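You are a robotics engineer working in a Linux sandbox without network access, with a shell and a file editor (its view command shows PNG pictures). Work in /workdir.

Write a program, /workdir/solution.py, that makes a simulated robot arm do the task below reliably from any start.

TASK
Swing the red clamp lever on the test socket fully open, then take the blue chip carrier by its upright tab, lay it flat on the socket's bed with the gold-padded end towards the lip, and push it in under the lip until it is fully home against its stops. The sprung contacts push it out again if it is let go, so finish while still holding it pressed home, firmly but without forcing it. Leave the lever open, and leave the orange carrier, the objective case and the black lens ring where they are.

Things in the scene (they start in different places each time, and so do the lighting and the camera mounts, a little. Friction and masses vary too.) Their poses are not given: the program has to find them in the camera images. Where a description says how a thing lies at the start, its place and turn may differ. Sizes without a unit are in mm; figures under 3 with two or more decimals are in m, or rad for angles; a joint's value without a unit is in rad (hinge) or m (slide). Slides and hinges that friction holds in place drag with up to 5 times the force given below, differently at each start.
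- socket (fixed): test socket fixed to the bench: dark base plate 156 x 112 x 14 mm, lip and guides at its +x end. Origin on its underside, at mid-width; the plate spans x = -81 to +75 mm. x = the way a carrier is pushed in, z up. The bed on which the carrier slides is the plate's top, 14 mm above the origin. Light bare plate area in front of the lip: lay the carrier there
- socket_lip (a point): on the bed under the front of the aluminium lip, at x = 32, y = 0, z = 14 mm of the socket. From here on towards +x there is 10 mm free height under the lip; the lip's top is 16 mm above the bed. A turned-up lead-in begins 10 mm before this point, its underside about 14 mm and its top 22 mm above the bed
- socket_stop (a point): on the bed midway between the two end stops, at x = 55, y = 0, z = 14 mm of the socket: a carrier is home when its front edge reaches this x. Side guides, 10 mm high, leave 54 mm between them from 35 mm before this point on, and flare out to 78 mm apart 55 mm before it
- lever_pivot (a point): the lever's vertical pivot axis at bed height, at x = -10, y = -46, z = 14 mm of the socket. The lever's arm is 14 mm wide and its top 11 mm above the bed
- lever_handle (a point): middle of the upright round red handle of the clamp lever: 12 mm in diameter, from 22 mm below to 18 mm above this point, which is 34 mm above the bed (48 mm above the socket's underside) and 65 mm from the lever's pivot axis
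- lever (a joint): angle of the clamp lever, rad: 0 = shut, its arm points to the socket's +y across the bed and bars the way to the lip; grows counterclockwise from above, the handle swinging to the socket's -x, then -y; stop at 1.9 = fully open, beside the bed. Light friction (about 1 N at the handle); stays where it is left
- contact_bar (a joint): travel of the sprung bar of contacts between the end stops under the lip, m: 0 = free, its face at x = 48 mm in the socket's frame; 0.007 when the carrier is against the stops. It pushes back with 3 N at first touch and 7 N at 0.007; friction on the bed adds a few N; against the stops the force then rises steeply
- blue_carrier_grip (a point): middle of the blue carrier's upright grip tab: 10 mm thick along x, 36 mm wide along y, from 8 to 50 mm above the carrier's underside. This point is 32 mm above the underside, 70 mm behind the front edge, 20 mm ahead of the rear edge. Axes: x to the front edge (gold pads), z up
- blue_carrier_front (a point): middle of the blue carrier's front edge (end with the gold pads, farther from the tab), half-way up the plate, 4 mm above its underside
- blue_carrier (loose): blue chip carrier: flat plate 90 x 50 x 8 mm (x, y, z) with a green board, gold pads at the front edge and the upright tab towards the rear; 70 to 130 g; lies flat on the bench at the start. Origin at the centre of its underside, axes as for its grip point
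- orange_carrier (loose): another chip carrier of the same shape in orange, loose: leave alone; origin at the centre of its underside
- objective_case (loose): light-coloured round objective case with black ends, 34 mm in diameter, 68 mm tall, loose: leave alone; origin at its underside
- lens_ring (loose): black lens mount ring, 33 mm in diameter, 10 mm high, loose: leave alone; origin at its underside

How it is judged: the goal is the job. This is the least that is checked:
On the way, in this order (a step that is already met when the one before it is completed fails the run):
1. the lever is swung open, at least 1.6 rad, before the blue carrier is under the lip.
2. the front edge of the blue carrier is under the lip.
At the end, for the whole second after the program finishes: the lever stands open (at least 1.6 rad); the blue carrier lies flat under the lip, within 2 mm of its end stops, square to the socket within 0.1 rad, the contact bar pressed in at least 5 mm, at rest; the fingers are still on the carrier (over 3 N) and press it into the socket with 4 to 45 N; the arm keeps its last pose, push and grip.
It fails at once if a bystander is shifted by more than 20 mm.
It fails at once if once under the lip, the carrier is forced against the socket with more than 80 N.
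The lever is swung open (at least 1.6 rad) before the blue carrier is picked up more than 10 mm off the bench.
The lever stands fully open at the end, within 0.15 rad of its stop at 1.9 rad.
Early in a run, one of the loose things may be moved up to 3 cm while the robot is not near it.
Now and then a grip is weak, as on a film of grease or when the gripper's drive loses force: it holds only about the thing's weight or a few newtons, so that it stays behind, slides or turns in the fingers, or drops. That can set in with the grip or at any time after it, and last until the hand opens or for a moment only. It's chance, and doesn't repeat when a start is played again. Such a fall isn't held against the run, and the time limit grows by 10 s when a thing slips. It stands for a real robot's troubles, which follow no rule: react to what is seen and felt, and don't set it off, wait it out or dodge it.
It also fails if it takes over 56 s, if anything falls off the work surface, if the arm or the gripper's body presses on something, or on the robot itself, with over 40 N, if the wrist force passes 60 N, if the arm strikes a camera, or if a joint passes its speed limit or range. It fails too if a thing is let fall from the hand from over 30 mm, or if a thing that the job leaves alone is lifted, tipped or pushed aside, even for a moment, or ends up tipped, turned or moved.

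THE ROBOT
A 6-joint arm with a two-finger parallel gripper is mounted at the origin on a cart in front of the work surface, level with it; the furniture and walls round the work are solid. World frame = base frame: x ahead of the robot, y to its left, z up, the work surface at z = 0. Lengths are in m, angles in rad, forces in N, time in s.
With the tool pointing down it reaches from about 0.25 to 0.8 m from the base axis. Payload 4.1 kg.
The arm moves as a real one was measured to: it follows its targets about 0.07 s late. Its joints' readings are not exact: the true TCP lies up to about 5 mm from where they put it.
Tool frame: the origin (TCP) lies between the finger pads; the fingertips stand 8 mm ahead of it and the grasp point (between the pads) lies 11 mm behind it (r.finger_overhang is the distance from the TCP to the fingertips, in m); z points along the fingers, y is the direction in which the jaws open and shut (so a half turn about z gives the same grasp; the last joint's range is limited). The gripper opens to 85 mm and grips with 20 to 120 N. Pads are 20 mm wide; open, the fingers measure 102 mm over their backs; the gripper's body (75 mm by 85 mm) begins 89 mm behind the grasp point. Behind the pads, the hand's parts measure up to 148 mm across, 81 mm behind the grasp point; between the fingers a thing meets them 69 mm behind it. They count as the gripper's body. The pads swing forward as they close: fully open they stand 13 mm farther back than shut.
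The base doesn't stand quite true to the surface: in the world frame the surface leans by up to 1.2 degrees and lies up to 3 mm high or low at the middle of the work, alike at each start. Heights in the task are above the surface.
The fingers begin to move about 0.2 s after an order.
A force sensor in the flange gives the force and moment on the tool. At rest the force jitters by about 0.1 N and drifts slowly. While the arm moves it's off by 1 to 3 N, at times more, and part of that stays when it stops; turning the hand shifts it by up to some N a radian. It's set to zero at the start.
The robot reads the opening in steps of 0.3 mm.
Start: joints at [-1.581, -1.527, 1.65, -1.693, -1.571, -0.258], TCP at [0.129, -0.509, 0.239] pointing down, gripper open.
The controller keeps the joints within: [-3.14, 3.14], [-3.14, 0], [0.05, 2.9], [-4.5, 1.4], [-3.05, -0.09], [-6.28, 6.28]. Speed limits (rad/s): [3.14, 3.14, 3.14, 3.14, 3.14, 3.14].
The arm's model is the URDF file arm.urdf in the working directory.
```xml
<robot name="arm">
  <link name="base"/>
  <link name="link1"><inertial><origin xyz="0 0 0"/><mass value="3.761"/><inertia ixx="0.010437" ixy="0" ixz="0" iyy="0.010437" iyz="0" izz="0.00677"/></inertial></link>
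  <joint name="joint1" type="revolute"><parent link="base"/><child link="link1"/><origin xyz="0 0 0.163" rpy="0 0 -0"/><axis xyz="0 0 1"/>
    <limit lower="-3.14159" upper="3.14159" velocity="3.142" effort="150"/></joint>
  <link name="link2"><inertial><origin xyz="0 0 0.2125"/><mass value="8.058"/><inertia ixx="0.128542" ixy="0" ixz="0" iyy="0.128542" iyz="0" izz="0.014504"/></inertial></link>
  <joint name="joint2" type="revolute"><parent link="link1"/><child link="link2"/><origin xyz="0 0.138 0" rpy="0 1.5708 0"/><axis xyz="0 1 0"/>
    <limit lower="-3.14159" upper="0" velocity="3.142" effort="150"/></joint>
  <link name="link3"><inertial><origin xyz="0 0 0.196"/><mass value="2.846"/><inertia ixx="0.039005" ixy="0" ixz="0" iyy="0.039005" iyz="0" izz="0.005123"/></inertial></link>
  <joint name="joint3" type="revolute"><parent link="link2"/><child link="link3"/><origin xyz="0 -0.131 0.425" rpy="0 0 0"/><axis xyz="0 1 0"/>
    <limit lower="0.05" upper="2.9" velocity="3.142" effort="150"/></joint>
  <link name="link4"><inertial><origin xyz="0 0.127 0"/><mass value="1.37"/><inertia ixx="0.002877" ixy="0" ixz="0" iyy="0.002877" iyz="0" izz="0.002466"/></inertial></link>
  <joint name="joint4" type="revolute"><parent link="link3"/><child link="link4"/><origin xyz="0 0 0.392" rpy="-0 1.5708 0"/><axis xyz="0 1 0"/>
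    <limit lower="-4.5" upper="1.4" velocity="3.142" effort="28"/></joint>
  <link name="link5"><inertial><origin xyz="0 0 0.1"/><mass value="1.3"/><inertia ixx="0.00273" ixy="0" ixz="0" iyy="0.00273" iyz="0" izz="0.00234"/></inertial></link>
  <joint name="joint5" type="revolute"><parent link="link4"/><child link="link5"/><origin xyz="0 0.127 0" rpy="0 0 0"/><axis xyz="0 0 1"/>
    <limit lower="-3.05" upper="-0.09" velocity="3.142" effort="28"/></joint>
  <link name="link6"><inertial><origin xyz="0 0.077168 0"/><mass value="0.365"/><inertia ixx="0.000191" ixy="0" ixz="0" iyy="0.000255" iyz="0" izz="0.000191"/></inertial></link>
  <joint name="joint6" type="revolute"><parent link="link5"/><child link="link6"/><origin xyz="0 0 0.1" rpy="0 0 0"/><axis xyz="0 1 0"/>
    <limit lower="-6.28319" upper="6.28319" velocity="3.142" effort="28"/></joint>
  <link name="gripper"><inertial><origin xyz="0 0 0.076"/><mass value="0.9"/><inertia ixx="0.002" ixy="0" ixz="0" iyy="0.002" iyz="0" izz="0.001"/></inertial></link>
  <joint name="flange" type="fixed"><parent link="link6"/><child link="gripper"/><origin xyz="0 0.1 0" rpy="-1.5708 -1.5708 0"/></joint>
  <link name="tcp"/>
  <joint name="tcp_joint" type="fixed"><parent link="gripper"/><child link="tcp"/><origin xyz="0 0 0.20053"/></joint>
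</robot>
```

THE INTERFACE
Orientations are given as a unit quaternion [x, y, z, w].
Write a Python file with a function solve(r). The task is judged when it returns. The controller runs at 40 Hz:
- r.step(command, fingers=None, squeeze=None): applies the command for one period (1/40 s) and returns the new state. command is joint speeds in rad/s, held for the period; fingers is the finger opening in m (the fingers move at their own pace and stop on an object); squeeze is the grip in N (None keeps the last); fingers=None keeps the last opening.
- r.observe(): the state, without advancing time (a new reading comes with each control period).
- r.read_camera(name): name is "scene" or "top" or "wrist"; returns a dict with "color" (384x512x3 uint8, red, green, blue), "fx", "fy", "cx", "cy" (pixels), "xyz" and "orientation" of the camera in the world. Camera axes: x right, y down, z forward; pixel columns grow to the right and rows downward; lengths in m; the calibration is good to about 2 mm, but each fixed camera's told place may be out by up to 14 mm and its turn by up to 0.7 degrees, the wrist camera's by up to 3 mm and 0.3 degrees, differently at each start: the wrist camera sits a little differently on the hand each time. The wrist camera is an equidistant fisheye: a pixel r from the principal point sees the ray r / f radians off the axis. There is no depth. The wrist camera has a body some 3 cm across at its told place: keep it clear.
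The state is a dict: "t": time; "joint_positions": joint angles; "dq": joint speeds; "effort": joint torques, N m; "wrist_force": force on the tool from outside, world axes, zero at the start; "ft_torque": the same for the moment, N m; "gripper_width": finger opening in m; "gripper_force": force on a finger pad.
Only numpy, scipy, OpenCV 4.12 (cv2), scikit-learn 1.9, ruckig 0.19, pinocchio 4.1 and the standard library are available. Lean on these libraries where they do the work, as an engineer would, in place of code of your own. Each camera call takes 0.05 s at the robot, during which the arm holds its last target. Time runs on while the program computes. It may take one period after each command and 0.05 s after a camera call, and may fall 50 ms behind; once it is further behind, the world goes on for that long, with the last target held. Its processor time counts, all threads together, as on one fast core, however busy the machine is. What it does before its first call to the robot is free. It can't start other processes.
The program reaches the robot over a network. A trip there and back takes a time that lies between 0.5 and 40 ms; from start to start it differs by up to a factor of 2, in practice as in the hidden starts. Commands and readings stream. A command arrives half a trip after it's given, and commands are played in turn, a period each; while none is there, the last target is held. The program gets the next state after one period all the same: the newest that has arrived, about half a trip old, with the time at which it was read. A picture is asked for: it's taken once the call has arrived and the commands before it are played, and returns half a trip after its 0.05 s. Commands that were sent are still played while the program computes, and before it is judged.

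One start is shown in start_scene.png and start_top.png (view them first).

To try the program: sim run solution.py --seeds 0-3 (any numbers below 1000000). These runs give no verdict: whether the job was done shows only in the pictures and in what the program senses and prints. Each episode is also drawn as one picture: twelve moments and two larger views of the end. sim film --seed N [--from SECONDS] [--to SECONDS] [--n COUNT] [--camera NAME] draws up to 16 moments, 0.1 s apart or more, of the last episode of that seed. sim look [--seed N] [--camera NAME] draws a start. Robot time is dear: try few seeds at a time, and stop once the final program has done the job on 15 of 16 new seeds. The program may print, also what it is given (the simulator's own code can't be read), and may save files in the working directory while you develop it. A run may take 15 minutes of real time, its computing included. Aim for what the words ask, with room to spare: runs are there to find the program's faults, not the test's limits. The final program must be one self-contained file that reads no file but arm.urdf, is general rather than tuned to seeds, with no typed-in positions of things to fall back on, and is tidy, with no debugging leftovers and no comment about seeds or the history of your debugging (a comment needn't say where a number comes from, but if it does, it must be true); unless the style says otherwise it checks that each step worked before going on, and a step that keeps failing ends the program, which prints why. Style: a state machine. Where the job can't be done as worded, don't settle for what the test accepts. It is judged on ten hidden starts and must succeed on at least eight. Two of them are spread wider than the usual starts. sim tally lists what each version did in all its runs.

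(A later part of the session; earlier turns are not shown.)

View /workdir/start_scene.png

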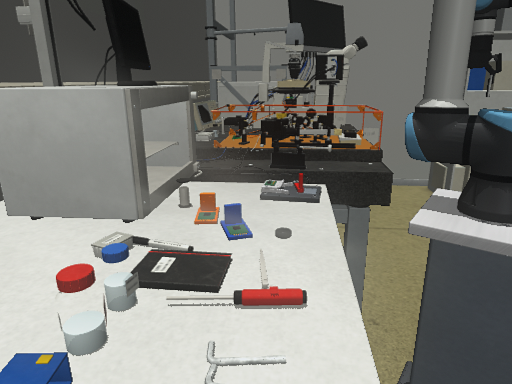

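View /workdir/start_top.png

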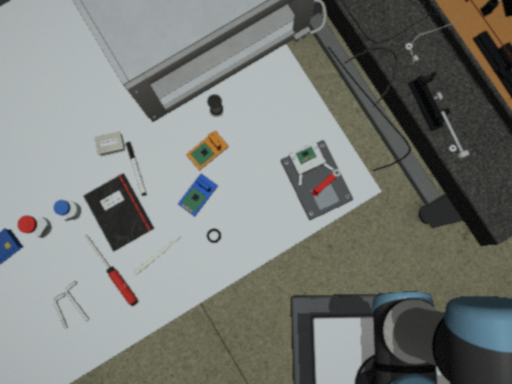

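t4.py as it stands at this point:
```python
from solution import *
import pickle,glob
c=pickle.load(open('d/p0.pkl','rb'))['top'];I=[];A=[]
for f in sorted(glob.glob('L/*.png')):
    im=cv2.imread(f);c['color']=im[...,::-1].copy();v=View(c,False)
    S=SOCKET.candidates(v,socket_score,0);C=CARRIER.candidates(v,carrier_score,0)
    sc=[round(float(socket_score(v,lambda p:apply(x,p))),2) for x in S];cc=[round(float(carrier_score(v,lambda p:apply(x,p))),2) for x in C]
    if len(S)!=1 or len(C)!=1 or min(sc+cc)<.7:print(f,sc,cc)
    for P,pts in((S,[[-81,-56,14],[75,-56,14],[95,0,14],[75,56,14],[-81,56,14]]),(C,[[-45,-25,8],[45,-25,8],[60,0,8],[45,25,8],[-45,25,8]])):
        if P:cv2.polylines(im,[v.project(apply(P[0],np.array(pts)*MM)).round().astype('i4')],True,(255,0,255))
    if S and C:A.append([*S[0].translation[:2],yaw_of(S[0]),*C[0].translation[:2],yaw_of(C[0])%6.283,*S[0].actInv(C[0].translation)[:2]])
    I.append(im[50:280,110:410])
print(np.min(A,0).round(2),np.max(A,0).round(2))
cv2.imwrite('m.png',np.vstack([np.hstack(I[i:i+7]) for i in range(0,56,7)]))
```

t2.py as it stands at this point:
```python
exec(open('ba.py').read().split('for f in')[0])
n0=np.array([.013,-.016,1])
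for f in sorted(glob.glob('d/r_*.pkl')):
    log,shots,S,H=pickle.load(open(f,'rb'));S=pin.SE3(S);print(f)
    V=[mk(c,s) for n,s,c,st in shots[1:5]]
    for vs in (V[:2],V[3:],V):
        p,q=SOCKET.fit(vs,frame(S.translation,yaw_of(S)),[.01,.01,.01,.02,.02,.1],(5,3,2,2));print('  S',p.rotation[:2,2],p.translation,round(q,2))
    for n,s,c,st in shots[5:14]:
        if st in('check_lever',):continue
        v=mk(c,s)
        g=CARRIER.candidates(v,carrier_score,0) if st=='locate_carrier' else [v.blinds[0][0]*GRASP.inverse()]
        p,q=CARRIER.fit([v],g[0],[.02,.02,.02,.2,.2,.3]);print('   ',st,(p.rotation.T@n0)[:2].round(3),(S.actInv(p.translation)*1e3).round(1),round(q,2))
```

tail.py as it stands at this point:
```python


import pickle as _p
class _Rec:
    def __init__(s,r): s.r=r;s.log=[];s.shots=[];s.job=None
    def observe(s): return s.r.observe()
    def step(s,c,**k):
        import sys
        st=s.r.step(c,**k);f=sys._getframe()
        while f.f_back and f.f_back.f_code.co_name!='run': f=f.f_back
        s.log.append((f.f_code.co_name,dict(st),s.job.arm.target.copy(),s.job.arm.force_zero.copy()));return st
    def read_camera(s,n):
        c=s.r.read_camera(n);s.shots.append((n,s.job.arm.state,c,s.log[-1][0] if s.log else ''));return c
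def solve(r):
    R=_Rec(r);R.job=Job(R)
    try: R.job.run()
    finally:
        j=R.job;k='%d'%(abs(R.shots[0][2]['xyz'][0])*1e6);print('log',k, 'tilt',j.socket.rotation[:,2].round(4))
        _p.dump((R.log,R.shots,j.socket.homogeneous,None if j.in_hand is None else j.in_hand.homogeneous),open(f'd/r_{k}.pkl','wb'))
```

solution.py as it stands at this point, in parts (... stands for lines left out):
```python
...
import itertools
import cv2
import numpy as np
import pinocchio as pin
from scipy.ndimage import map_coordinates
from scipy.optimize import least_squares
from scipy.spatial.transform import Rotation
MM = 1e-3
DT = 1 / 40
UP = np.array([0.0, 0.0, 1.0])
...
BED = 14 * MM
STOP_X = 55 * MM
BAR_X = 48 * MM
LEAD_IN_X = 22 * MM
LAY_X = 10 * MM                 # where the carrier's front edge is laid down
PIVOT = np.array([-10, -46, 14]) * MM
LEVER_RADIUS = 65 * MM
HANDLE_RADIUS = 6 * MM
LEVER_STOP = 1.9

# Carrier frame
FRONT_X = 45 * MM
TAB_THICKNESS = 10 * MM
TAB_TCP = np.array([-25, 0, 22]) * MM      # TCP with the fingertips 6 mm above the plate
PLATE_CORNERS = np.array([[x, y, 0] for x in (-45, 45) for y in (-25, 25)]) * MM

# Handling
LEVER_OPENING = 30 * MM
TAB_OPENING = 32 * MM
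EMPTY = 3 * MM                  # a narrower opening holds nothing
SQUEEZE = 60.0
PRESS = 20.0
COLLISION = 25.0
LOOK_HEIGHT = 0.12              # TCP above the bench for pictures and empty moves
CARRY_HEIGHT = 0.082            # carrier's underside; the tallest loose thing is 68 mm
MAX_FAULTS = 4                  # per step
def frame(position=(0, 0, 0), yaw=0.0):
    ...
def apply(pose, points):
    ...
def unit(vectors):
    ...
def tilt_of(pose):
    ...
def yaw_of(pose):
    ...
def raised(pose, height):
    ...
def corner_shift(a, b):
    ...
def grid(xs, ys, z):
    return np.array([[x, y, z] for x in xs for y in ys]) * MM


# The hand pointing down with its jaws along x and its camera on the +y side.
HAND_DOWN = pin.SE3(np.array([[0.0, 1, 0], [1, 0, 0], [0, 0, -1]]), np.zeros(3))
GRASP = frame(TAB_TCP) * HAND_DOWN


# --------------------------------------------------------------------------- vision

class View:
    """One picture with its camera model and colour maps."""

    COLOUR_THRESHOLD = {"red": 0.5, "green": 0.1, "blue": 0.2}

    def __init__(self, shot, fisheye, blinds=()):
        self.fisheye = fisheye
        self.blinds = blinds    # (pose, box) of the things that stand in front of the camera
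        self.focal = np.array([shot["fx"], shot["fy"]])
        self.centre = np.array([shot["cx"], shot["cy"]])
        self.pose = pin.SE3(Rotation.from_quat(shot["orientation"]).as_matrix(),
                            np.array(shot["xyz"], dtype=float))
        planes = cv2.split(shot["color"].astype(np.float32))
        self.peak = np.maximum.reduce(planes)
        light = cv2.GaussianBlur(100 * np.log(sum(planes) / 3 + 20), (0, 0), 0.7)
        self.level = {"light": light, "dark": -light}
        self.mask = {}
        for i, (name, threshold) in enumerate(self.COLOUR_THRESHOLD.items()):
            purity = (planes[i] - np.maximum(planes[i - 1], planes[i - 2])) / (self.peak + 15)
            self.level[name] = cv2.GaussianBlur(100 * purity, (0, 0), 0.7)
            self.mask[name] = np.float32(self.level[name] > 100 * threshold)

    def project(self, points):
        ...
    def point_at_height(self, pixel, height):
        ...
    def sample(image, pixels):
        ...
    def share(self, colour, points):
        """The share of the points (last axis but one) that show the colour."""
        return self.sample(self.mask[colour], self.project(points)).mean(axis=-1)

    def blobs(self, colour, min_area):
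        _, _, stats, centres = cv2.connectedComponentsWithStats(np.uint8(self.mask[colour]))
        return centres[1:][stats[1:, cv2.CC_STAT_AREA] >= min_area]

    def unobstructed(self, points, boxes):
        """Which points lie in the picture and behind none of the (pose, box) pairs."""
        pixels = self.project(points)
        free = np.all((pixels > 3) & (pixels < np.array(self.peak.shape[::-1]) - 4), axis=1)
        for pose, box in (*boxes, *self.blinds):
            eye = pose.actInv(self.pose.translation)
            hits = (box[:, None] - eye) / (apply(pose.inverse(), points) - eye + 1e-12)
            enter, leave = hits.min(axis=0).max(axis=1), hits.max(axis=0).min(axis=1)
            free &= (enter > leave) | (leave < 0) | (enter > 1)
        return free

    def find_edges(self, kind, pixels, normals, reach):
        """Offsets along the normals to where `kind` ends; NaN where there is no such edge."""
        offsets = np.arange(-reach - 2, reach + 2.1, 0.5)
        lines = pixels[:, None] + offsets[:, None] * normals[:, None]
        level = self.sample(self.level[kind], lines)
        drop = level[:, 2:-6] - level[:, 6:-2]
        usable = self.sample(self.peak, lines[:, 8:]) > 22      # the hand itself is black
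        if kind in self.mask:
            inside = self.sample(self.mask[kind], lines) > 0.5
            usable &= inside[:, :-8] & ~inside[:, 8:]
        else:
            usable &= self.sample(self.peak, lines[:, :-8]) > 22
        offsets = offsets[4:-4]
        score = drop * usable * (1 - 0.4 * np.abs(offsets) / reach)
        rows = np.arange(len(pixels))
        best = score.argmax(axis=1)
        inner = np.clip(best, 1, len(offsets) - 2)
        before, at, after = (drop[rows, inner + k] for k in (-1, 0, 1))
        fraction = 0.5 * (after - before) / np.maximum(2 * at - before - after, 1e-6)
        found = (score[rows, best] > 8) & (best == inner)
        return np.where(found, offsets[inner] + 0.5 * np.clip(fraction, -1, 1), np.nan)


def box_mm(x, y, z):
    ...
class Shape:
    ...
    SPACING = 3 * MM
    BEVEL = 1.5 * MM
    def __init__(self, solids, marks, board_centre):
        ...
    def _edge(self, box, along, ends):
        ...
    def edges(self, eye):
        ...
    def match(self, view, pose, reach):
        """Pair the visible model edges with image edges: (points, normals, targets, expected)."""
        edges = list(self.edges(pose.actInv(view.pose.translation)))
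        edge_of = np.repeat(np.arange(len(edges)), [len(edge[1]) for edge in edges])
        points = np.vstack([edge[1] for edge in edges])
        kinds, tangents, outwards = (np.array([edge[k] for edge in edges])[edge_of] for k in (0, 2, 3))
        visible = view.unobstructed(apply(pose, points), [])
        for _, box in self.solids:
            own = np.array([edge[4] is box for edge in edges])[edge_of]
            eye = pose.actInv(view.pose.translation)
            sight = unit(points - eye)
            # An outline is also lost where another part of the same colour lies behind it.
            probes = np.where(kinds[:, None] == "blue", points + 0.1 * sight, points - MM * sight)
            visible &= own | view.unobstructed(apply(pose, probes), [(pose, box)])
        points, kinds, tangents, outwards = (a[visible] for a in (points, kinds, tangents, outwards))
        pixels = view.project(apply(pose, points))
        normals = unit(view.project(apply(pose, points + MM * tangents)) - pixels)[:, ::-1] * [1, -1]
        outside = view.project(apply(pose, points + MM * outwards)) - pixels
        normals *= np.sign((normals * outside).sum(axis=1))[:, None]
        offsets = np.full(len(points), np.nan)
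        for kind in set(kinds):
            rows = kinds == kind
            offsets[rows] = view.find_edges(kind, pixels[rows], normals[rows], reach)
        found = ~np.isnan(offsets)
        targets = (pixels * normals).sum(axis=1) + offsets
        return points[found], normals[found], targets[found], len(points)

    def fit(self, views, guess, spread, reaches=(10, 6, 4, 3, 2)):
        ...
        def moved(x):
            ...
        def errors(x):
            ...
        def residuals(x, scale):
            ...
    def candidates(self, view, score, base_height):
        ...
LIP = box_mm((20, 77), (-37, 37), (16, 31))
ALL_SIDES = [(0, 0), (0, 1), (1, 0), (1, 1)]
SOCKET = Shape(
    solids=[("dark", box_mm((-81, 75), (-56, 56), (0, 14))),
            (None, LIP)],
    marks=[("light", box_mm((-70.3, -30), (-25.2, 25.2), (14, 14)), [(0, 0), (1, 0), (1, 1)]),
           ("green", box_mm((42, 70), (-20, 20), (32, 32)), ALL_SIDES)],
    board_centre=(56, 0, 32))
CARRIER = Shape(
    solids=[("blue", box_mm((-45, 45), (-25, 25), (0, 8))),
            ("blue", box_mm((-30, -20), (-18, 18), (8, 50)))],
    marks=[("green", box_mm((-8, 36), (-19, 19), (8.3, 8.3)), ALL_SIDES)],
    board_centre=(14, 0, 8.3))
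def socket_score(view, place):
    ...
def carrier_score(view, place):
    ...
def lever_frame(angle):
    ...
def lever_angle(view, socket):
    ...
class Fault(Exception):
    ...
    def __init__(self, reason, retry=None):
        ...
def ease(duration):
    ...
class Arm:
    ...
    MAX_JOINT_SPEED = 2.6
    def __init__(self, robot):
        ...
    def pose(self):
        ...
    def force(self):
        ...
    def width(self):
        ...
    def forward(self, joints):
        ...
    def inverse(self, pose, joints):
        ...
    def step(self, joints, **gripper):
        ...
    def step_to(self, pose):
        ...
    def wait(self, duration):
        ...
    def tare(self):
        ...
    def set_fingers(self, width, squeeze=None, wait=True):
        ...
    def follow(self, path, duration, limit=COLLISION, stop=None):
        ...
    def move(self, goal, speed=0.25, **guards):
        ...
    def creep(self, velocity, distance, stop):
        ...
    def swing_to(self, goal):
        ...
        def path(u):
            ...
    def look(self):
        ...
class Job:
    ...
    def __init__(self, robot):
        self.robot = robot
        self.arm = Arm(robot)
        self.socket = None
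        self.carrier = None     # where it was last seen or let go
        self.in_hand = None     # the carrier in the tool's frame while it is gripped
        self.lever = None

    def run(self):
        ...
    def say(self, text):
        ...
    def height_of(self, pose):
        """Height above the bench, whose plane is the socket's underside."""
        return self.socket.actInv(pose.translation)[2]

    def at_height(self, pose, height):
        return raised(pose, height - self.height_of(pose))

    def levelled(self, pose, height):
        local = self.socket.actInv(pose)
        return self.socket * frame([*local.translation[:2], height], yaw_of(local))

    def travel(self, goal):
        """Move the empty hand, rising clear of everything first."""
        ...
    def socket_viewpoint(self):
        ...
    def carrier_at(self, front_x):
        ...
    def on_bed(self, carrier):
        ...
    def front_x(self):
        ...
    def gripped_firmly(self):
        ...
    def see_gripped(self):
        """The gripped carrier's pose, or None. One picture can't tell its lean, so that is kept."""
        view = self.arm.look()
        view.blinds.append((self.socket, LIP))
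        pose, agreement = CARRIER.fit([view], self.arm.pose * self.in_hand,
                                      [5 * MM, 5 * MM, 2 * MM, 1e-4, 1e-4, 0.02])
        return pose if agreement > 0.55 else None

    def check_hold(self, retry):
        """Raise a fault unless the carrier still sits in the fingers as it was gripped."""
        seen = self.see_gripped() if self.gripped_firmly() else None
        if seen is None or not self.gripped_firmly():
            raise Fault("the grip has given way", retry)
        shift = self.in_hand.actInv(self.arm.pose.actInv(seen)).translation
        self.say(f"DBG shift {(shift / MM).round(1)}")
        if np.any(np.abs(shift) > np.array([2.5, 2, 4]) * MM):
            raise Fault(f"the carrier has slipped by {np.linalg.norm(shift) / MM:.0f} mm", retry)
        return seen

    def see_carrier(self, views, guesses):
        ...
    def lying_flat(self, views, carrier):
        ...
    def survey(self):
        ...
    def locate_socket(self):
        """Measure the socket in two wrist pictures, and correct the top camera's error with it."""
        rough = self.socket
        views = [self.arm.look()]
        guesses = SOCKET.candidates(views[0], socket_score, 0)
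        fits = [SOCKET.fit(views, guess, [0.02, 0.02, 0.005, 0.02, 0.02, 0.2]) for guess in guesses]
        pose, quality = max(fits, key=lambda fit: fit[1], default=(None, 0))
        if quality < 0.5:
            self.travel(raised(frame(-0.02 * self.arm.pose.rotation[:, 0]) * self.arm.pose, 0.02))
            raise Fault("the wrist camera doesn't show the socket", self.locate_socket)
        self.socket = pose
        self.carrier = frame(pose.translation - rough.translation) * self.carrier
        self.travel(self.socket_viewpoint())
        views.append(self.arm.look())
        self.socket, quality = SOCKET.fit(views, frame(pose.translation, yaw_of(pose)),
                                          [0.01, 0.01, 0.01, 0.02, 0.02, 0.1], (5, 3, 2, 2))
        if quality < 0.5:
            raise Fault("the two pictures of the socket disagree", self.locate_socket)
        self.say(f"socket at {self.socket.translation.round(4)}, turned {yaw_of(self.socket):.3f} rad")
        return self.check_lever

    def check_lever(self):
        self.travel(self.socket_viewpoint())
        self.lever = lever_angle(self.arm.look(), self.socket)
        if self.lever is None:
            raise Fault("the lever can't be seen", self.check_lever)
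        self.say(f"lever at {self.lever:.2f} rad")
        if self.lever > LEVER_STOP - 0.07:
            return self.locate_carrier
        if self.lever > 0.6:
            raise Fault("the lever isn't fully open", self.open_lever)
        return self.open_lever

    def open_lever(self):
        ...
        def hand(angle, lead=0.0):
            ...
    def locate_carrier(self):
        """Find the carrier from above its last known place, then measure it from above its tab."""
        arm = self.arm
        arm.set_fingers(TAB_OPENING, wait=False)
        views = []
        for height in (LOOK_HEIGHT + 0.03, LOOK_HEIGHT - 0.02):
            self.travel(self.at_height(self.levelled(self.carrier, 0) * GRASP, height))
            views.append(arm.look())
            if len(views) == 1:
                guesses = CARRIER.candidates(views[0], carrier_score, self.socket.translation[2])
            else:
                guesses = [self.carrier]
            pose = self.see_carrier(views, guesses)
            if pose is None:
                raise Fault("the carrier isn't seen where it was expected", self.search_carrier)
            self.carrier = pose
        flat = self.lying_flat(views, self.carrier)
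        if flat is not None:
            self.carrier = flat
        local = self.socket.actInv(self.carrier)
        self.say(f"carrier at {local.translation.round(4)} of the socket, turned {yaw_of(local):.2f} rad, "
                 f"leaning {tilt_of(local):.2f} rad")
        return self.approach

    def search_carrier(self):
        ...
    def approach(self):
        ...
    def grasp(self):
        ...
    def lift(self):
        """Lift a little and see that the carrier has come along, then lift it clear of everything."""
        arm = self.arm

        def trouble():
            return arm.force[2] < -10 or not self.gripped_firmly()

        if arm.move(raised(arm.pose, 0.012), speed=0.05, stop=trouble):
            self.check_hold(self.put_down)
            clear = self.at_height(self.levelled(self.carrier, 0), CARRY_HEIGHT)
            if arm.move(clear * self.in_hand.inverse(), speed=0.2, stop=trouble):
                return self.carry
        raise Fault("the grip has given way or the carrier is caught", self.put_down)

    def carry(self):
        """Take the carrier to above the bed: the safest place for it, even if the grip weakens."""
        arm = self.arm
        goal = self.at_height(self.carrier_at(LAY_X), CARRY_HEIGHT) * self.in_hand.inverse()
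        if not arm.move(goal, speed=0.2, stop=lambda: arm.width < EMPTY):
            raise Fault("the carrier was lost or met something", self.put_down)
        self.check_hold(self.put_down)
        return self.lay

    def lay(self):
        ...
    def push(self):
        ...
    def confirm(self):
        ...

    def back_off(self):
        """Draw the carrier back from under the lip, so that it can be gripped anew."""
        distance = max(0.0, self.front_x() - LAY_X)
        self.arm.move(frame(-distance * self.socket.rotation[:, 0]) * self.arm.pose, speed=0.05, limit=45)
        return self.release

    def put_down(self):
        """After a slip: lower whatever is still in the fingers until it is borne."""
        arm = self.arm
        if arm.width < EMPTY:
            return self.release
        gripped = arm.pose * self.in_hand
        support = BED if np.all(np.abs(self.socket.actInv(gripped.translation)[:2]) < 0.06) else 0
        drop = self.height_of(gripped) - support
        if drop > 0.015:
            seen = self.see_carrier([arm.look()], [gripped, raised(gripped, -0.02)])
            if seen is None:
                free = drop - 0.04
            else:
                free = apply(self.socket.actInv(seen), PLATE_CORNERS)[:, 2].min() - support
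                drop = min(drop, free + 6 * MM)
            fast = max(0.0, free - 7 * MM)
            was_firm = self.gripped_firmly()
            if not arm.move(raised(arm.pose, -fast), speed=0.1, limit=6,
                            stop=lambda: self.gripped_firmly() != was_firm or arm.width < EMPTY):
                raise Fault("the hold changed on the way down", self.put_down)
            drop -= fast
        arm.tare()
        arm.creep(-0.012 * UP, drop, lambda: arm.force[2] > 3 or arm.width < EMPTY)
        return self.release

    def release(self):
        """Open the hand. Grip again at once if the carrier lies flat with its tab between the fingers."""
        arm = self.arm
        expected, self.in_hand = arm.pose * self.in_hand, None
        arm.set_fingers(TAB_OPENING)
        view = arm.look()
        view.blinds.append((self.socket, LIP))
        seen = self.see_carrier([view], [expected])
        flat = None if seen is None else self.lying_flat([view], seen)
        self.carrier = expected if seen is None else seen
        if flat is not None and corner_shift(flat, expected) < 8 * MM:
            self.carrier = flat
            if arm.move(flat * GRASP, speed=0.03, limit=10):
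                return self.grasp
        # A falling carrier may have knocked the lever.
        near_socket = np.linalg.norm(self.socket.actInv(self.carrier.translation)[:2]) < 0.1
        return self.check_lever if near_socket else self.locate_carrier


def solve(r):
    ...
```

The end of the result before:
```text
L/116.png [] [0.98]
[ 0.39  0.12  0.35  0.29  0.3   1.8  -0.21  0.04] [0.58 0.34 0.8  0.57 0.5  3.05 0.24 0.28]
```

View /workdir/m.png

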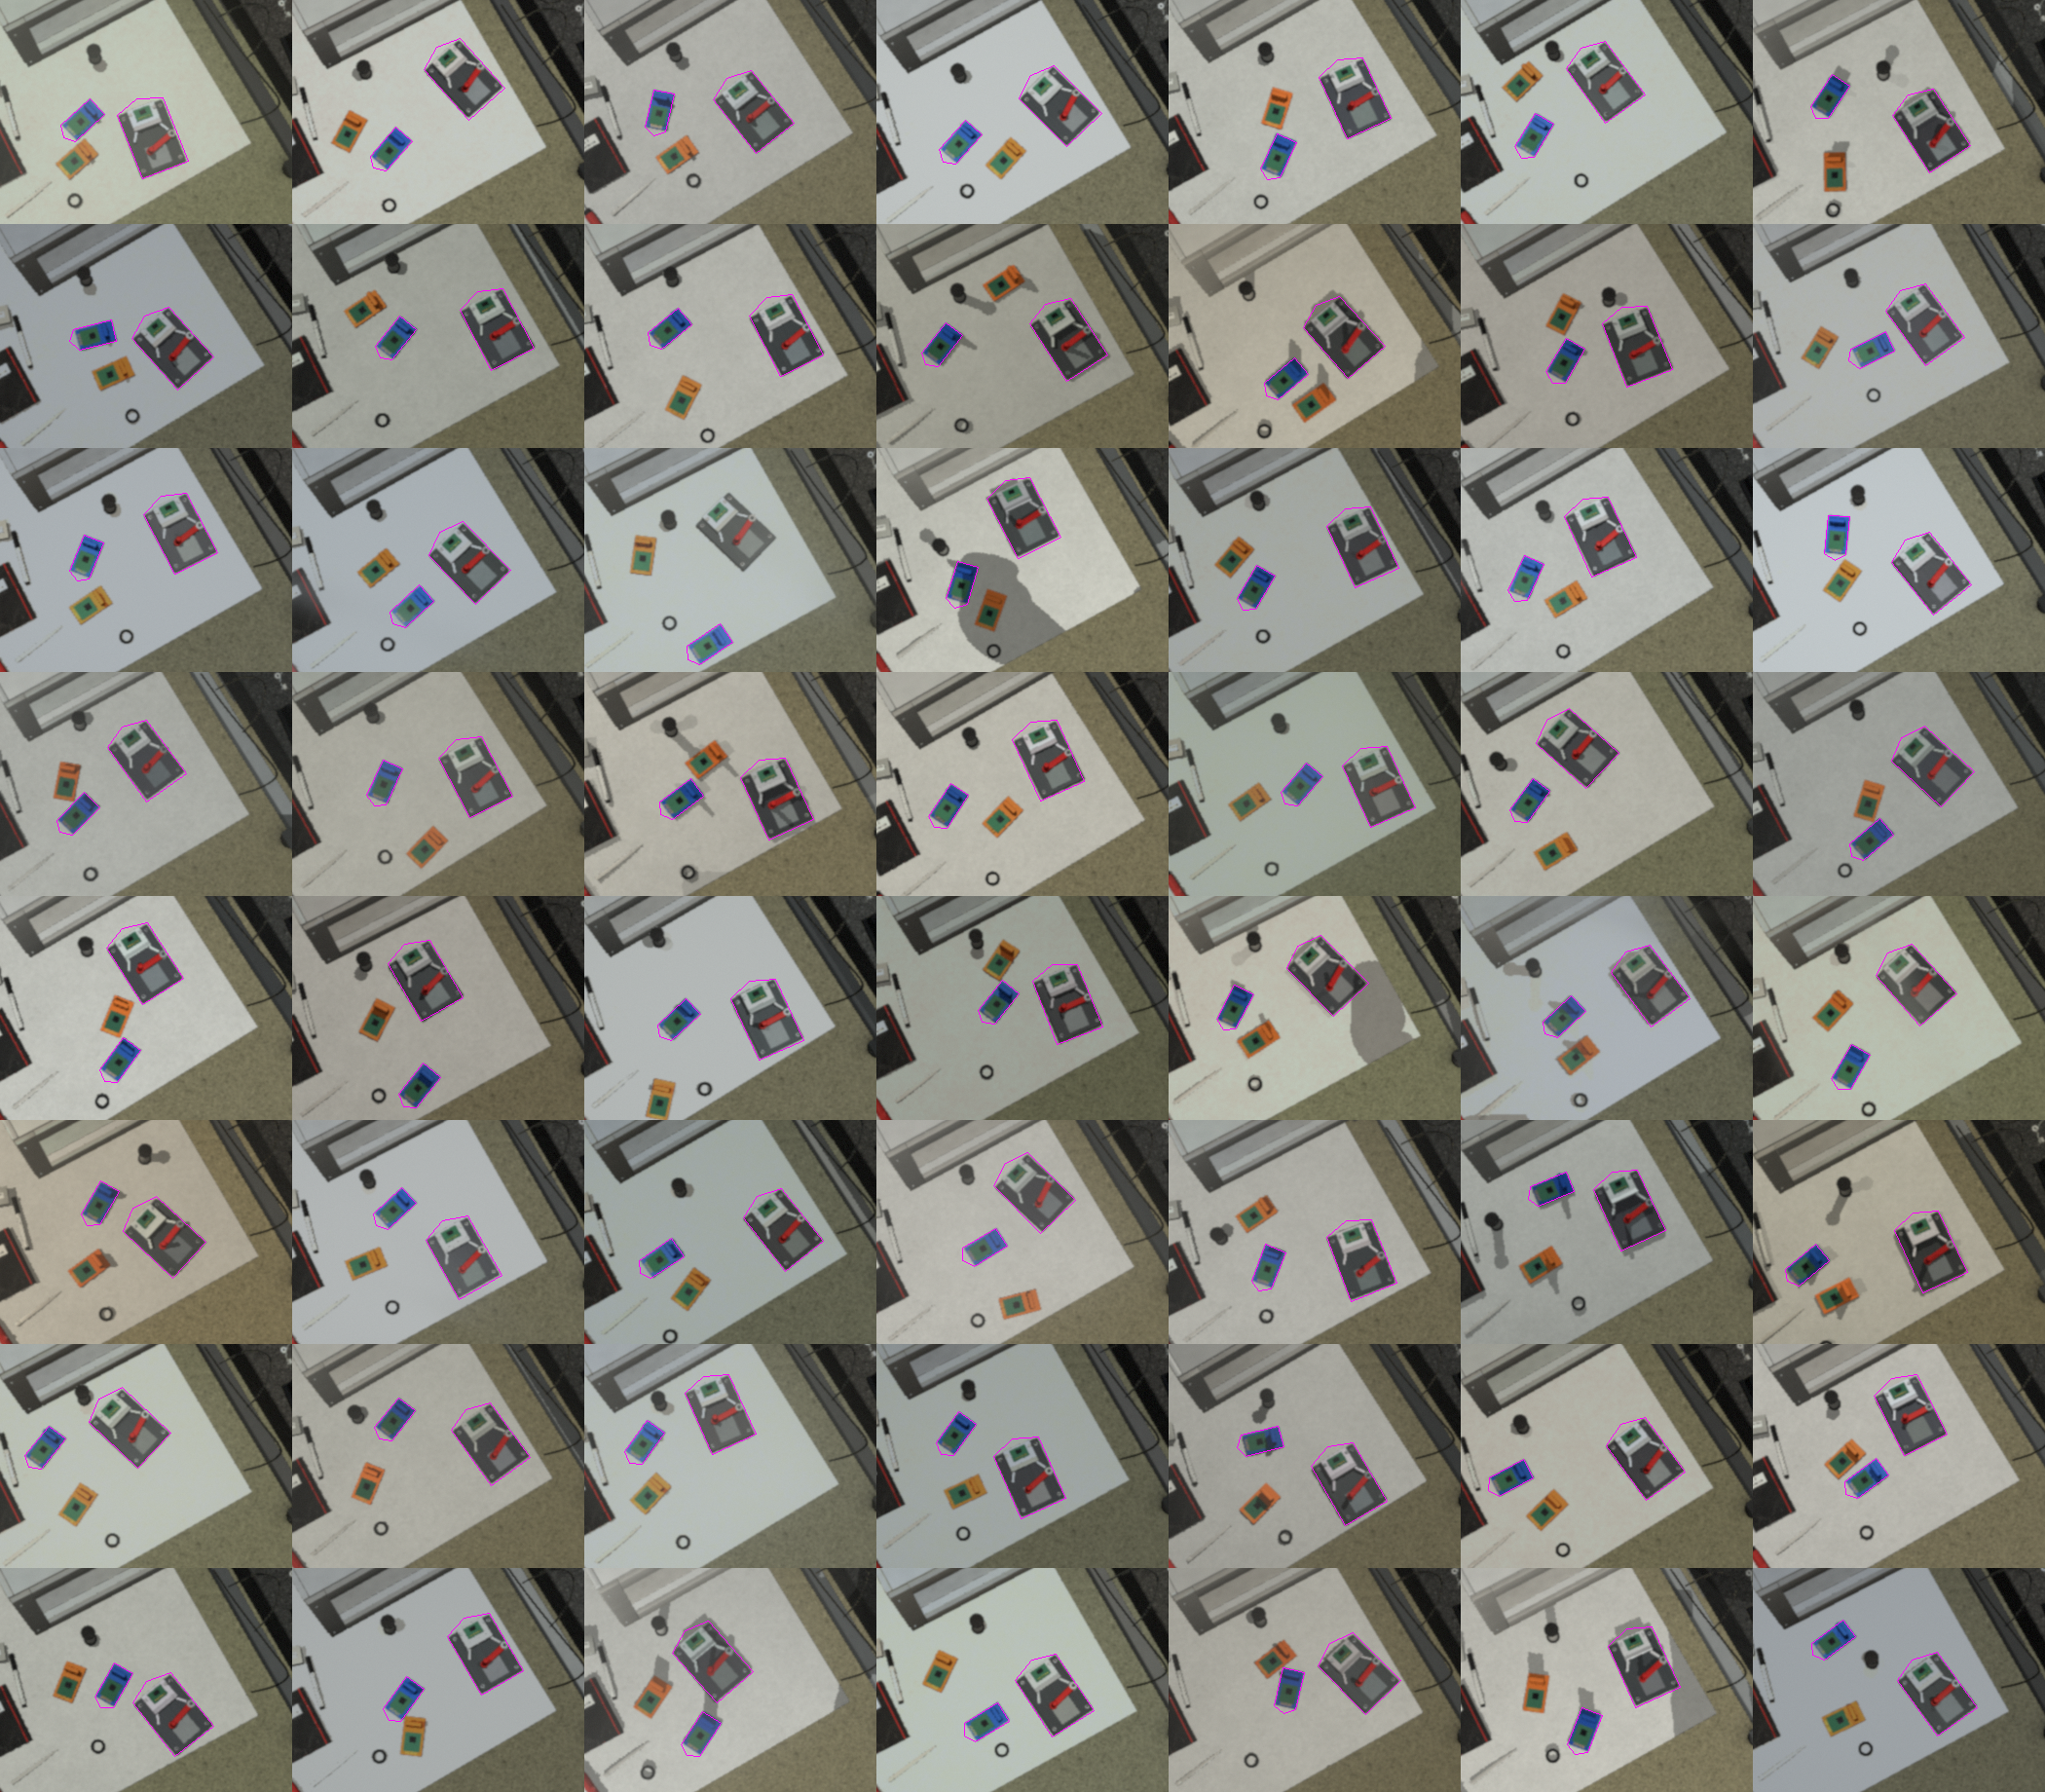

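```bash
cd /workdir; python - <<'E'
s=open('solution.py').read()
s=s.replace('''        planes = cv2.split(shot["color"].astype(np.float32))
''','''        planes = cv2.split(balanced(shot["color"]))
''')
s=s.replace('''class View:
''','''def balanced(image):
    """The picture without its haze and colour cast. The brightest fifth is mostly the white bench."""
    pixels = image[::4, ::4].reshape(-1, 3)
    brightness = pixels.mean(axis=1)
    black, bright = np.percentile(brightness, [0.5, 80])
    white = np.median(pixels[brightness >= bright], axis=0) - black
    return np.maximum(image - np.float32(black), 0) * np.float32(220 / white)


class View:
''')
s=s.replace('{"red": 0.5, "green": 0.1, "blue": 0.2}','{"red": 0.33, "green": 0.1, "blue": 0.17}')
s=s.replace("TAB_OPENING = 32","TAB_OPENING = 27")
s=s.replace("> 22      # the hand itself is black","> self.BLACK").replace("[:, :-8]) > 22","[:, :-8]) > self.BLACK").replace('''"blue": 0.17}
''','''"blue": 0.17}
    BLACK = 18      # darker pixels are taken for the hand
''')
s=s.replace("np.array([2.5, 2, 4])","np.array([4, 2, 4])")
open('solution.py','w').write(s)
E
python t4.py; cat > t5.py <<'E'
from solution import *
import pickle,glob
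c=pickle.load(open('d/p0.pkl','rb'))['top'];A=[]
for f in sorted(glob.glob('L/*.png')):
    im=cv2.imread(f);c['color']=im[...,::-1].copy();v=View(c,False)
    S=SOCKET.candidates(v,socket_score,0)[0];C=CARRIER.candidates(v,carrier_score,0)[0]
    g=lambda k,P,p,q=75:np.percentile(v.sample(v.level[k],v.project(apply(P,p))),q)
    A.append([g('green',S,grid(range(45,68,2),range(-17,18,2),32)),g('green',C,grid(range(-5,33,2),range(-17,18,2),8)),g('blue',C,grid(range(-40,-12,2),range(-17,18,2),8),50),g('blue',C,grid(range(-5,33,2),(-22,22),8),50),g('red',S,grid(range(-40,0,2),range(-40,20,2),25),95),g('blue',S,grid(range(-70,0,2),(45,),14),50),len(v.blobs('green',60))])
print(np.percentile(A,[0,5,50,100],axis=0).round())
E
python t5.py; python t2.py 2>&1 | awk '{print $NF}' | tr '\n' ' '
```

```text
[ 0.39  0.12  0.35  0.28  0.3   1.8  -0.21  0.04] [0.58 0.34 0.8  0.57 0.5  3.05 0.24 0.28]
[[14. 13. 37. 25. 58. -3.  3.]
 [15. 15. 40. 28. 62. -2.  3.]
 [20. 21. 47. 34. 74.  4.  3.]
 [26. 27. 59. 42. 84. 10.  3.]]
d/r_277974.pkl 0.98 0.94 0.97 0.94 0.97 0.98 0.97 0.98 0.98 0.97 0.98 0.6 d/r_282285.pkl 0.98 0.93 0.98 1.0 1.0 1.0 0.98 0.99 1.0 1.0 1.0 1.0 d/r_290624.pkl 0.97 0.93 0.97 0.98 0.96 1.0 1.0 1.0 1.0 0.6 d/r_296945.pkl 0.94 0.9 0.93 0.99 0.99 0.99 0.98 0.97 0.99 0.98 0.98 d/r_300703.pkl 0.98 0.93 0.97 0.98 0.96 0.98 0.98 0.98 1.0 0.6 d/r_304872.pkl 0.98 0.93 0.97 0.98 0.96 0.98 0.98 0.98 1.0 0.6
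```

```bash
cd /workdir; python - <<'E'
s=open('solution.py').read()
s=s.replace('"green": 0.1,','"green": 0.08,')
s=s.replace("        return pose if agreement > 0.55 else None","        self.say(f'DBG agreement {agreement:.2f}')\n        return pose if agreement > 0.55 else None")
open('solution.py','w').write(s)
t=open('tail.py').read()
t=t.replace("        st=s.r.step(c,**k);f=","""        if s.log and s.log[-1][0]=='carry':
            s.n=getattr(s,'n',0)+1
            if not hasattr(s,'at'): s.at=[16,22,28,36][int(abs(s.shots[0][2]['xyz'][0])*1e6)%4]
            if s.n==s.at: k=dict(fingers=0.014);print('inject',s.at)
            if s.n==s.at+6: k=dict(fingers=0.0)
        st=s.r.step(c,**k);f=""")
open('tail_drop.py','w').write(t)
E
cat solution.py tail_drop.py > dev.py; sim run dev.py --seeds 116-119
```

```text
seed 116: ran (33.8 s)
  peaks (forces smoothed over 0.04 s; joint_speed as a share of its limit): {'wrist_N': 21.37, 'joint_speed': 0.69}
  printed:
    [  3.5 s] socket at [ 0.5829  0.2334 -0.0006], turned 0.836 rad
    [  4.0 s] lever at 0.19 rad
    [ 12.2 s] lever at 1.88 rad
    [ 14.5 s] carrier at [-0.1223  0.2324 -0.    ] of the socket, turned 1.35 rad, leaning 0.00 rad
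    [ 16.7 s] DBG agreement 1.00
    [ 16.7 s] DBG grasp [-2.5  0.4  0.3]
    [ 17.5 s] DBG agreement 1.00
    [ 17.5 s] DBG shift [ 0.   0.3 -0.1]
    inject 28
    [ 19.3 s] carry failed: the carrier was lost or met something
    [ 20.7 s] lever at 1.88 rad
    [ 22.3 s] carrier at [-0.0491  0.0335  0.0144] of the socket, turned 0.02 rad, leaning 0.00 rad
    [ 24.5 s] DBG agreement 1.00
    [ 24.5 s] DBG grasp [-2.   0.3  0.7]
    [ 25.2 s] DBG agreement 1.00
    [ 25.2 s] DBG shift [-0.2  0.3 -0.6]
    [ 26.4 s] DBG agreement 1.00
    [ 26.4 s] DBG shift [-0.4  0.2 -0.2]
    [ 27.4 s] DBG agreement 1.00
    [ 27.4 s] DBG shift [-0.6  0.3  0.2]
    [ 28.4 s] DBG laid down, 1.0 mm from where expected
    [ 32.2 s] DBG agreement 1.00
    [ 32.2 s] DBG shift [-2.1  0.  -0.3]
    [ 32.5 s] done: -0.0 mm from the stops, turned 0.001 rad, pressed with 19 N
    log 303582 tilt [ 0.0104 -0.0198  0.9998]
seed 117: ran (34.33 s)
  peaks (forces smoothed over 0.04 s; joint_speed as a share of its limit): {'wrist_N': 21.01, 'joint_speed': 0.68}
  printed:
    [  3.6 s] socket at [ 0.6033  0.279  -0.0021], turned 0.502 rad
    [  4.1 s] lever at 0.14 rad
    [ 12.2 s] lever at 1.87 rad
    [ 15.2 s] carrier at [-0.0901  0.1794 -0.0006] of the socket, turned 2.40 rad, leaning 0.00 rad
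    [ 17.4 s] DBG agreement 1.00
    [ 17.4 s] DBG grasp [-1.   0.3 -0.2]
    [ 18.2 s] DBG agreement 1.00
    [ 18.2 s] DBG shift [ 0.1  0.2 -0. ]
    inject 28
    [ 20.0 s] carry failed: the carrier was lost or met something
    [ 22.1 s] carrier at [-0.0598  0.1291 -0.0003] of the socket, turned 1.20 rad, leaning 0.00 rad
    [ 24.3 s] DBG agreement 0.98
    [ 24.3 s] DBG grasp [-0.4  0.4 -0.3]
    [ 25.0 s] DBG agreement 1.00
    [ 25.0 s] DBG shift [-0.1  0.2 -0.2]
    [ 27.1 s] DBG agreement 1.00
    [ 27.1 s] DBG shift [-0.5  0.5  0.7]
    [ 28.1 s] DBG agreement 1.00
    [ 28.1 s] DBG shift [-0.5  0.6  0.8]
    [ 29.1 s] DBG laid down, 0.4 mm from where expected
    [ 32.8 s] DBG agreement 1.00
    [ 32.8 s] DBG shift [-1.6  0.5 -0.1]
    [ 33.0 s] done: 0.5 mm from the stops, turned 0.003 rad, pressed with 19 N
    log 310294 tilt [ 0.0162 -0.0171  0.9997]
seed 118: ran (35.34 s)
  peaks (forces smoothed over 0.04 s; joint_speed as a share of its limit): {'wrist_N': 21.21, 'joint_speed': 0.69}
  printed:
    [  3.4 s] socket at [ 0.55    0.1394 -0.0021], turned 0.468 rad
    [  3.9 s] lever at 0.20 rad
    [ 11.7 s] lever at 1.88 rad
    [ 14.6 s] carrier at [0.0113 0.2817 0.    ] of the socket, turned 2.18 rad, leaning 0.00 rad
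    [ 16.8 s] DBG agreement 1.00
    [ 16.8 s] DBG grasp [-1.8  0.9  0.4]
    [ 17.5 s] DBG agreement 1.00
    [ 17.5 s] DBG shift [ 0.1  0.3 -0.3]
    inject 36
    [ 19.6 s] carry failed: the carrier was lost or met something
    [ 21.1 s] lever at 1.88 rad
    [ 22.7 s] carrier at [-0.019   0.0992  0.0084] of the socket, turned 0.65 rad, leaning 0.31 rad
    [ 25.3 s] DBG agreement 1.00
    [ 25.3 s] DBG grasp [-1.6 -0.1  0.7]
    [ 26.0 s] DBG agreement 1.00
    [ 26.0 s] DBG shift [-0.2  0.3 -0. ]
    [ 27.6 s] DBG agreement 1.00
    [ 27.6 s] DBG shift [-0.6  0.5  1. ]
    [ 28.7 s] DBG agreement 1.00
    [ 28.7 s] DBG shift [-0.7  0.5  1. ]
    [ 29.7 s] DBG laid down, 0.4 mm from where expected
    [ 33.8 s] DBG agreement 1.00
    [ 33.8 s] DBG shift [-2.7  0.2  1.5]
    [ 34.0 s] done: 0.0 mm from the stops, turned 0.002 rad, pressed with 20 N
    log 295831 tilt [ 0.0099 -0.0141  0.9999]
seed 119: ran (33.67 s)
  peaks (forces smoothed over 0.04 s; joint_speed as a share of its limit): {'wrist_N': 21.23, 'joint_speed': 0.68}
  printed:
    [  3.6 s] socket at [0.57   0.255  0.0017], turned 0.432 rad
    [  4.0 s] lever at 0.27 rad
    [ 11.5 s] lever at 1.88 rad
    [ 14.5 s] carrier at [5.300e-03 2.286e-01 1.000e-04] of the socket, turned 2.31 rad, leaning 0.00 rad
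    [ 16.7 s] DBG agreement 1.00
    [ 16.7 s] DBG grasp [-0.1  1.  -0. ]
    [ 17.4 s] DBG agreement 1.00
    [ 17.4 s] DBG shift [ 0.1  0.1 -0.3]
    inject 22
    [ 19.1 s] carry failed: the carrier was lost or met something
    [ 21.2 s] carrier at [-0.0135  0.1835 -0.0004] of the socket, turned 1.44 rad, leaning 0.00 rad
    [ 23.4 s] DBG agreement 0.98
    [ 23.4 s] DBG grasp [0.1 1.1 0.7]
    [ 24.1 s] DBG agreement 0.98
    [ 24.1 s] DBG shift [-0.1  0.2 -0.3]
    [ 26.3 s] DBG agreement 1.00
    [ 26.3 s] DBG shift [-0.4  0.4  0.8]
    [ 27.4 s] DBG agreement 1.00
    [ 27.4 s] DBG shift [-0.4  0.4  0.6]
    [ 28.3 s] DBG laid down, 0.8 mm from where expected
    [ 32.1 s] DBG agreement 1.00
    [ 32.1 s] DBG shift [-1.8  0.4 -0. ]
    [ 32.4 s] done: 0.3 mm from the stops, turned 0.005 rad, pressed with 19 N
    log 282001 tilt [ 0.007  -0.0179  0.9998]
seed 116 drawn, picture: /workdir/pics/film_17_116.png
seed 117 drawn, picture: /workdir/pics/film_17_117.png
seed 118 drawn, picture: /workdir/pics/film_17_118.png
seed 119 drawn, picture: /workdir/pics/film_17_119.png
4 run
```

```bash
cd /workdir; python - <<'E'
s=open('solution.py').read()
import re
s=re.sub(r".*DBG.*\n","",s)
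a=s.index("    def put_down(self):"); b=s.index("    def release(self)")
s=s[:a]+'''    def put_down(self):
        """After a slip: lower whatever is still in the fingers until it is borne."""
        arm = self.arm
        if arm.width < EMPTY:
            return self.release
        gripped = arm.pose * self.in_hand
        floor, ceiling = self.support
        underside = self.height_of(gripped)
        drop = underside - floor
        if underside - ceiling > 0.015:
            seen = self.see_carrier([arm.look()], [gripped, raised(gripped, -0.02)])
            if seen is None:
                underside -= TAB_HEIGHT
            else:
                underside = self.corners(seen)[:, 2].min()
                drop = min(drop, underside - floor + 6 * MM)
            free = max(0.0, underside - ceiling - 7 * MM)
            was_firm = self.gripped_firmly()
            if not arm.move(raised(arm.pose, -free), speed=0.1, limit=6,
                            stop=lambda: self.gripped_firmly() != was_firm or arm.width < EMPTY):
                raise Fault("the hold changed on the way down", self.put_down)
            drop -= free
        arm.tare()
        arm.creep(-0.012 * UP, drop, lambda: arm.force[2] > 3 or arm.width < EMPTY)
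        return self.release

'''+s[b:]
s=s.replace("TAB_THICKNESS = 10 * MM\n","TAB_THICKNESS = 10 * MM\nTAB_HEIGHT = 42 * MM\n")
s=s.replace("        self.lever = None\n","        self.support = None     # lowest and highest that the ground under the gripped carrier may be\n        self.lever = None\n")
s=s.replace('''    def levelled(self''','''    def corners(self, carrier):
        """The corners of the carrier's underside in the socket's frame."""
        return apply(self.socket.actInv(carrier), PLATE_CORNERS)

    def levelled(self''')
s=s.replace('''        if arm.move(raised(arm.pose, 0.012), speed=0.05, stop=trouble):
            self.check_hold(self.put_down)
            clear = self.at_height(self.levelled(self.carrier, 0), CARRY_HEIGHT)
''','''        corners = self.corners(self.carrier)
        self.support = corners[:, 2].min(), corners[:, 2].max()
        tucked = [x - LAY_X for x, y, z in corners
                  if LEAD_IN_X < x < STOP_X and abs(y) < LIP[1, 1] and z < BED + 8 * MM]
        if tucked:      # a fall has left a corner under the lip
            arm.move(frame(-max(tucked) * self.socket.rotation[:, 0]) * arm.pose, speed=0.03)
        if arm.move(raised(arm.pose, 0.012), speed=0.05, stop=trouble):
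            self.check_hold(self.put_down)
            clear = self.levelled(arm.pose * self.in_hand, CARRY_HEIGHT)
''')
s=s.replace('''        if not arm.move(goal, speed=0.2, stop=lambda: arm.width < EMPTY):
            raise Fault("the carrier was lost or met something", self.put_down)
''','''        self.support = 0.0, CARRY_HEIGHT
        if not arm.move(goal, speed=0.2, stop=lambda: arm.width < EMPTY):
            raise Fault("the carrier was lost or met something", self.put_down)
        self.support = BED, BED
''')
s=s.replace("LEVER_STOP - 0.07","LEVER_STOP - 0.08")
a=s.index("        visible = view.unobstructed(apply(pose, points), [])"); b=s.index("        points, kinds, tangents, outwards = (a[vis")
s=s[:a]+'''        # An edge is hidden by a box in front of it; a blue outline also by a blue box behind it.
        depth = np.where(kinds == "blue", 0.1, -MM)
        probes = apply(pose, points + depth[:, None] * unit(points - eye))
        visible = view.shows(apply(pose, points))
        for _, box in self.solids:
            own = np.array([edge[4] is box for edge in edges])[edge_of]
            visible &= own | ~view.behind(probes, pose, box)
'''+s[b:]
s=s.replace("        edges = list(self.edges(pose.actInv(view.pose.translation)))\n","        eye = pose.actInv(view.pose.translation)\n        edges = list(self.edges(eye))\n")
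a=s.index("    def unobstructed("); b=s.index("    def find_edges")
s=s[:a]+'''    def behind(self, points, pose, box):
        """Which points have the box on their line of sight."""
        eye = pose.actInv(self.pose.translation)
        hits = (box[:, None] - eye) / (apply(pose.inverse(), points) - eye + 1e-12)
        enter, leave = hits.min(axis=0).max(axis=1), hits.max(axis=0).min(axis=1)
        return (enter <= leave) & (leave >= 0) & (enter <= 1)

    def shows(self, points):
        """Which points lie in the picture and behind none of the blinds."""
        pixels = self.project(points)
        shown = np.all((pixels > 3) & (pixels < np.array(self.peak.shape[::-1]) - 4), axis=1)
        for pose, box in self.blinds:
            shown &= ~self.behind(points, pose, box)
        return shown

'''+s[b:]
s=s.replace('''        self.say(f"socket at {self.socket.translation.round(4)}, turned''','''        self.say(f"socket at {np.rint(self.socket.translation / MM).astype(int)} mm, turned''')
s=s.replace('''f"carrier at {local.translation.round(4)} of the socket, turned {yaw_of(local):.2f} rad, "
                 f"leaning {tilt_of(local):.2f} rad")''','''f"carrier at {np.rint(local.translation / MM).astype(int)} mm of the socket, "
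                 f"turned {yaw_of(local):.2f} rad, leaning {tilt_of(local):.2f} rad")''')
s=s.replace("quality","agreement")
open('solution.py','w').write(s)
t=open('tail.py').read()
t=t.replace("        st=s.r.step(c,**k);f=","""        key=int(abs(s.shots[0][2]['xyz'][0])*1e6)
        if s.log and s.log[-1][0]=='open_lever' and not hasattr(s,'mv'):
            s.mv=1;s.job.carrier=s.job.carrier*frame([.02,.06,0]);print('inject offset')
        if s.log and s.log[-1][0]=='carry':
            s.n=getattr(s,'n',0)+1
            if not hasattr(s,'at'): s.at=[34,40,46,52][key%4]
            if s.n==s.at: k=dict(fingers=0.014);print('inject',s.at);s.cl=len(s.log)+(2 if key%3==0 else 6)
        if len(s.log)==getattr(s,'cl',-1): k=dict(fingers=0.0)
        st=s.r.step(c,**k);f=""")
open('tail_drop.py','w').write(t)
E
cat solution.py tail_drop.py > dev.py; sim run dev.py --seeds 126-129
```

```bash
cd /workdir; cat solution.py tail.py > dev2.py; sim run dev2.py --seeds 155; sim run dev2.py --seeds 131
```

```text
seed 126: ran (35.12 s)
  peaks (forces smoothed over 0.04 s; joint_speed as a share of its limit): {'wrist_N': 21.13, 'joint_speed': 0.69}
  printed:
    [  3.6 s] socket at [579 313   1] mm, turned 0.854 rad
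    [  4.1 s] lever at 0.05 rad
    inject offset
    [ 12.1 s] lever at 1.88 rad
    [ 13.8 s] locate_carrier failed: the carrier isn't seen where it was expected
    [ 16.9 s] carrier at [ 14 180   0] mm of the socket, turned 1.69 rad, leaning 0.00 rad
    inject 40
    [ 22.3 s] carry failed: the carrier has slipped by 14 mm
    [ 26.1 s] lever at 1.88 rad
    [ 27.5 s] carrier at [-33  -1  15] mm of the socket, turned 0.00 rad, leaning 0.00 rad
    [ 33.8 s] done: -0.1 mm from the stops, turned 0.005 rad, pressed with 19 N
    log 310137 tilt [ 0.013  -0.0177  0.9998]
seed 127: ran (33.42 s)
  peaks (forces smoothed over 0.04 s; joint_speed as a share of its limit): {'wrist_N': 21.24, 'joint_speed': 0.69}
  printed:
    [  3.4 s] socket at [534 194  -2] mm, turned 0.819 rad
    [  3.9 s] lever at 0.12 rad
    inject offset
    [ 11.8 s] lever at 1.88 rad
    [ 14.2 s] carrier at [-17 240   0] mm of the socket, turned 1.50 rad, leaning 0.00 rad
    inject 34
    [ 19.1 s] carry failed: the carrier was lost or met something
    [ 20.5 s] lever at 1.88 rad
    [ 22.0 s] carrier at [-39   6  15] mm of the socket, turned 0.04 rad, leaning 0.00 rad
    [ 32.1 s] done: -0.6 mm from the stops, turned 0.002 rad, pressed with 19 N
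    log 298556 tilt [ 0.015  -0.0128  0.9998]
seed 128: ran (33.02 s)
  peaks (forces smoothed over 0.04 s; joint_speed as a share of its limit): {'wrist_N': 22.5, 'joint_speed': 0.69}
  printed:
    [  3.5 s] socket at [594 258   0] mm, turned 0.561 rad
    [  4.0 s] lever at 0.04 rad
    inject offset
    [ 12.2 s] lever at 1.88 rad
    [ 14.9 s] carrier at [-189  172    0] mm of the socket, turned 1.93 rad, leaning 0.00 rad
    inject 40
    [ 20.4 s] carry failed: the carrier has slipped by 15 mm
    [ 24.1 s] lever at 1.88 rad
    [ 25.6 s] carrier at [-34  -1  15] mm of the socket, turned 0.01 rad, leaning 0.00 rad
    [ 31.7 s] done: -0.0 mm from the stops, turned 0.004 rad, pressed with 19 N
    log 291861 tilt [ 0.0118 -0.0177  0.9998]
seed 129: ran (32.9 s)
  peaks (forces smoothed over 0.04 s; joint_speed as a share of its limit): {'wrist_N': 20.93, 'joint_speed': 0.68}
  printed:
    [  3.6 s] socket at [583 289   0] mm, turned 0.603 rad
    [  4.1 s] lever at 0.26 rad
    inject offset
    [ 11.9 s] lever at 1.89 rad
    [ 13.8 s] locate_carrier failed: the carrier isn't seen where it was expected
    [ 16.7 s] carrier at [-206  166   -1] mm of the socket, turned 1.90 rad, leaning 0.00 rad
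    inject 52
    [ 22.1 s] carry failed: the grip has given way
    [ 22.3 s] put_down failed: the hold changed on the way down
    [ 23.7 s] lever at 1.89 rad
    [ 25.2 s] carrier at [-28  -3  14] mm of the socket, turned 0.02 rad, leaning 0.00 rad
    [ 31.6 s] done: -0.3 mm from the stops, turned 0.000 rad, pressed with 19 N
    log 290947 tilt [ 0.0093 -0.0212  0.9997]
seed 126 drawn, picture: /workdir/pics/film_21_126.png
seed 127 drawn, picture: /workdir/pics/film_21_127.png
seed 128 drawn, picture: /workdir/pics/film_21_128.png
seed 129 drawn, picture: /workdir/pics/film_21_129.png
4 run
```

```text
seed 155: ran (27.12 s)
  peaks (forces smoothed over 0.04 s; joint_speed as a share of its limit): {'wrist_N': 21.27, 'joint_speed': 0.69}
  printed:
    [  3.4 s] socket at [476 160  -2] mm, turned 0.685 rad
    [  3.9 s] lever at 0.10 rad
    [ 11.7 s] lever at 1.88 rad
    [ 14.1 s] carrier at [240  97   0] mm of the socket, turned 1.59 rad, leaning 0.00 rad
    [ 25.8 s] done: -0.2 mm from the stops, turned 0.004 rad, pressed with 19 N
    log 301770 tilt [ 0.007  -0.0099  0.9999]
seed 155 drawn, picture: /workdir/pics/film_22_155.png
1 run
seed 131: ran (28.16 s)
  peaks (forces smoothed over 0.04 s; joint_speed as a share of its limit): {'wrist_N': 21.77, 'joint_speed': 0.7}
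  printed:
    [  3.4 s] socket at [504 165  -1] mm, turned 0.440 rad
    [  3.9 s] lever at 0.04 rad
    [ 12.2 s] lever at 1.89 rad
    [ 14.9 s] carrier at [ 73 168  -1] mm of the socket, turned 2.09 rad, leaning 0.00 rad
    [ 26.9 s] done: -0.5 mm from the stops, turned -0.002 rad, pressed with 18 N
    log 270663 tilt [ 0.0092 -0.0179  0.9998]
seed 131 drawn, picture: /workdir/pics/film_23_131.png
1 run
```

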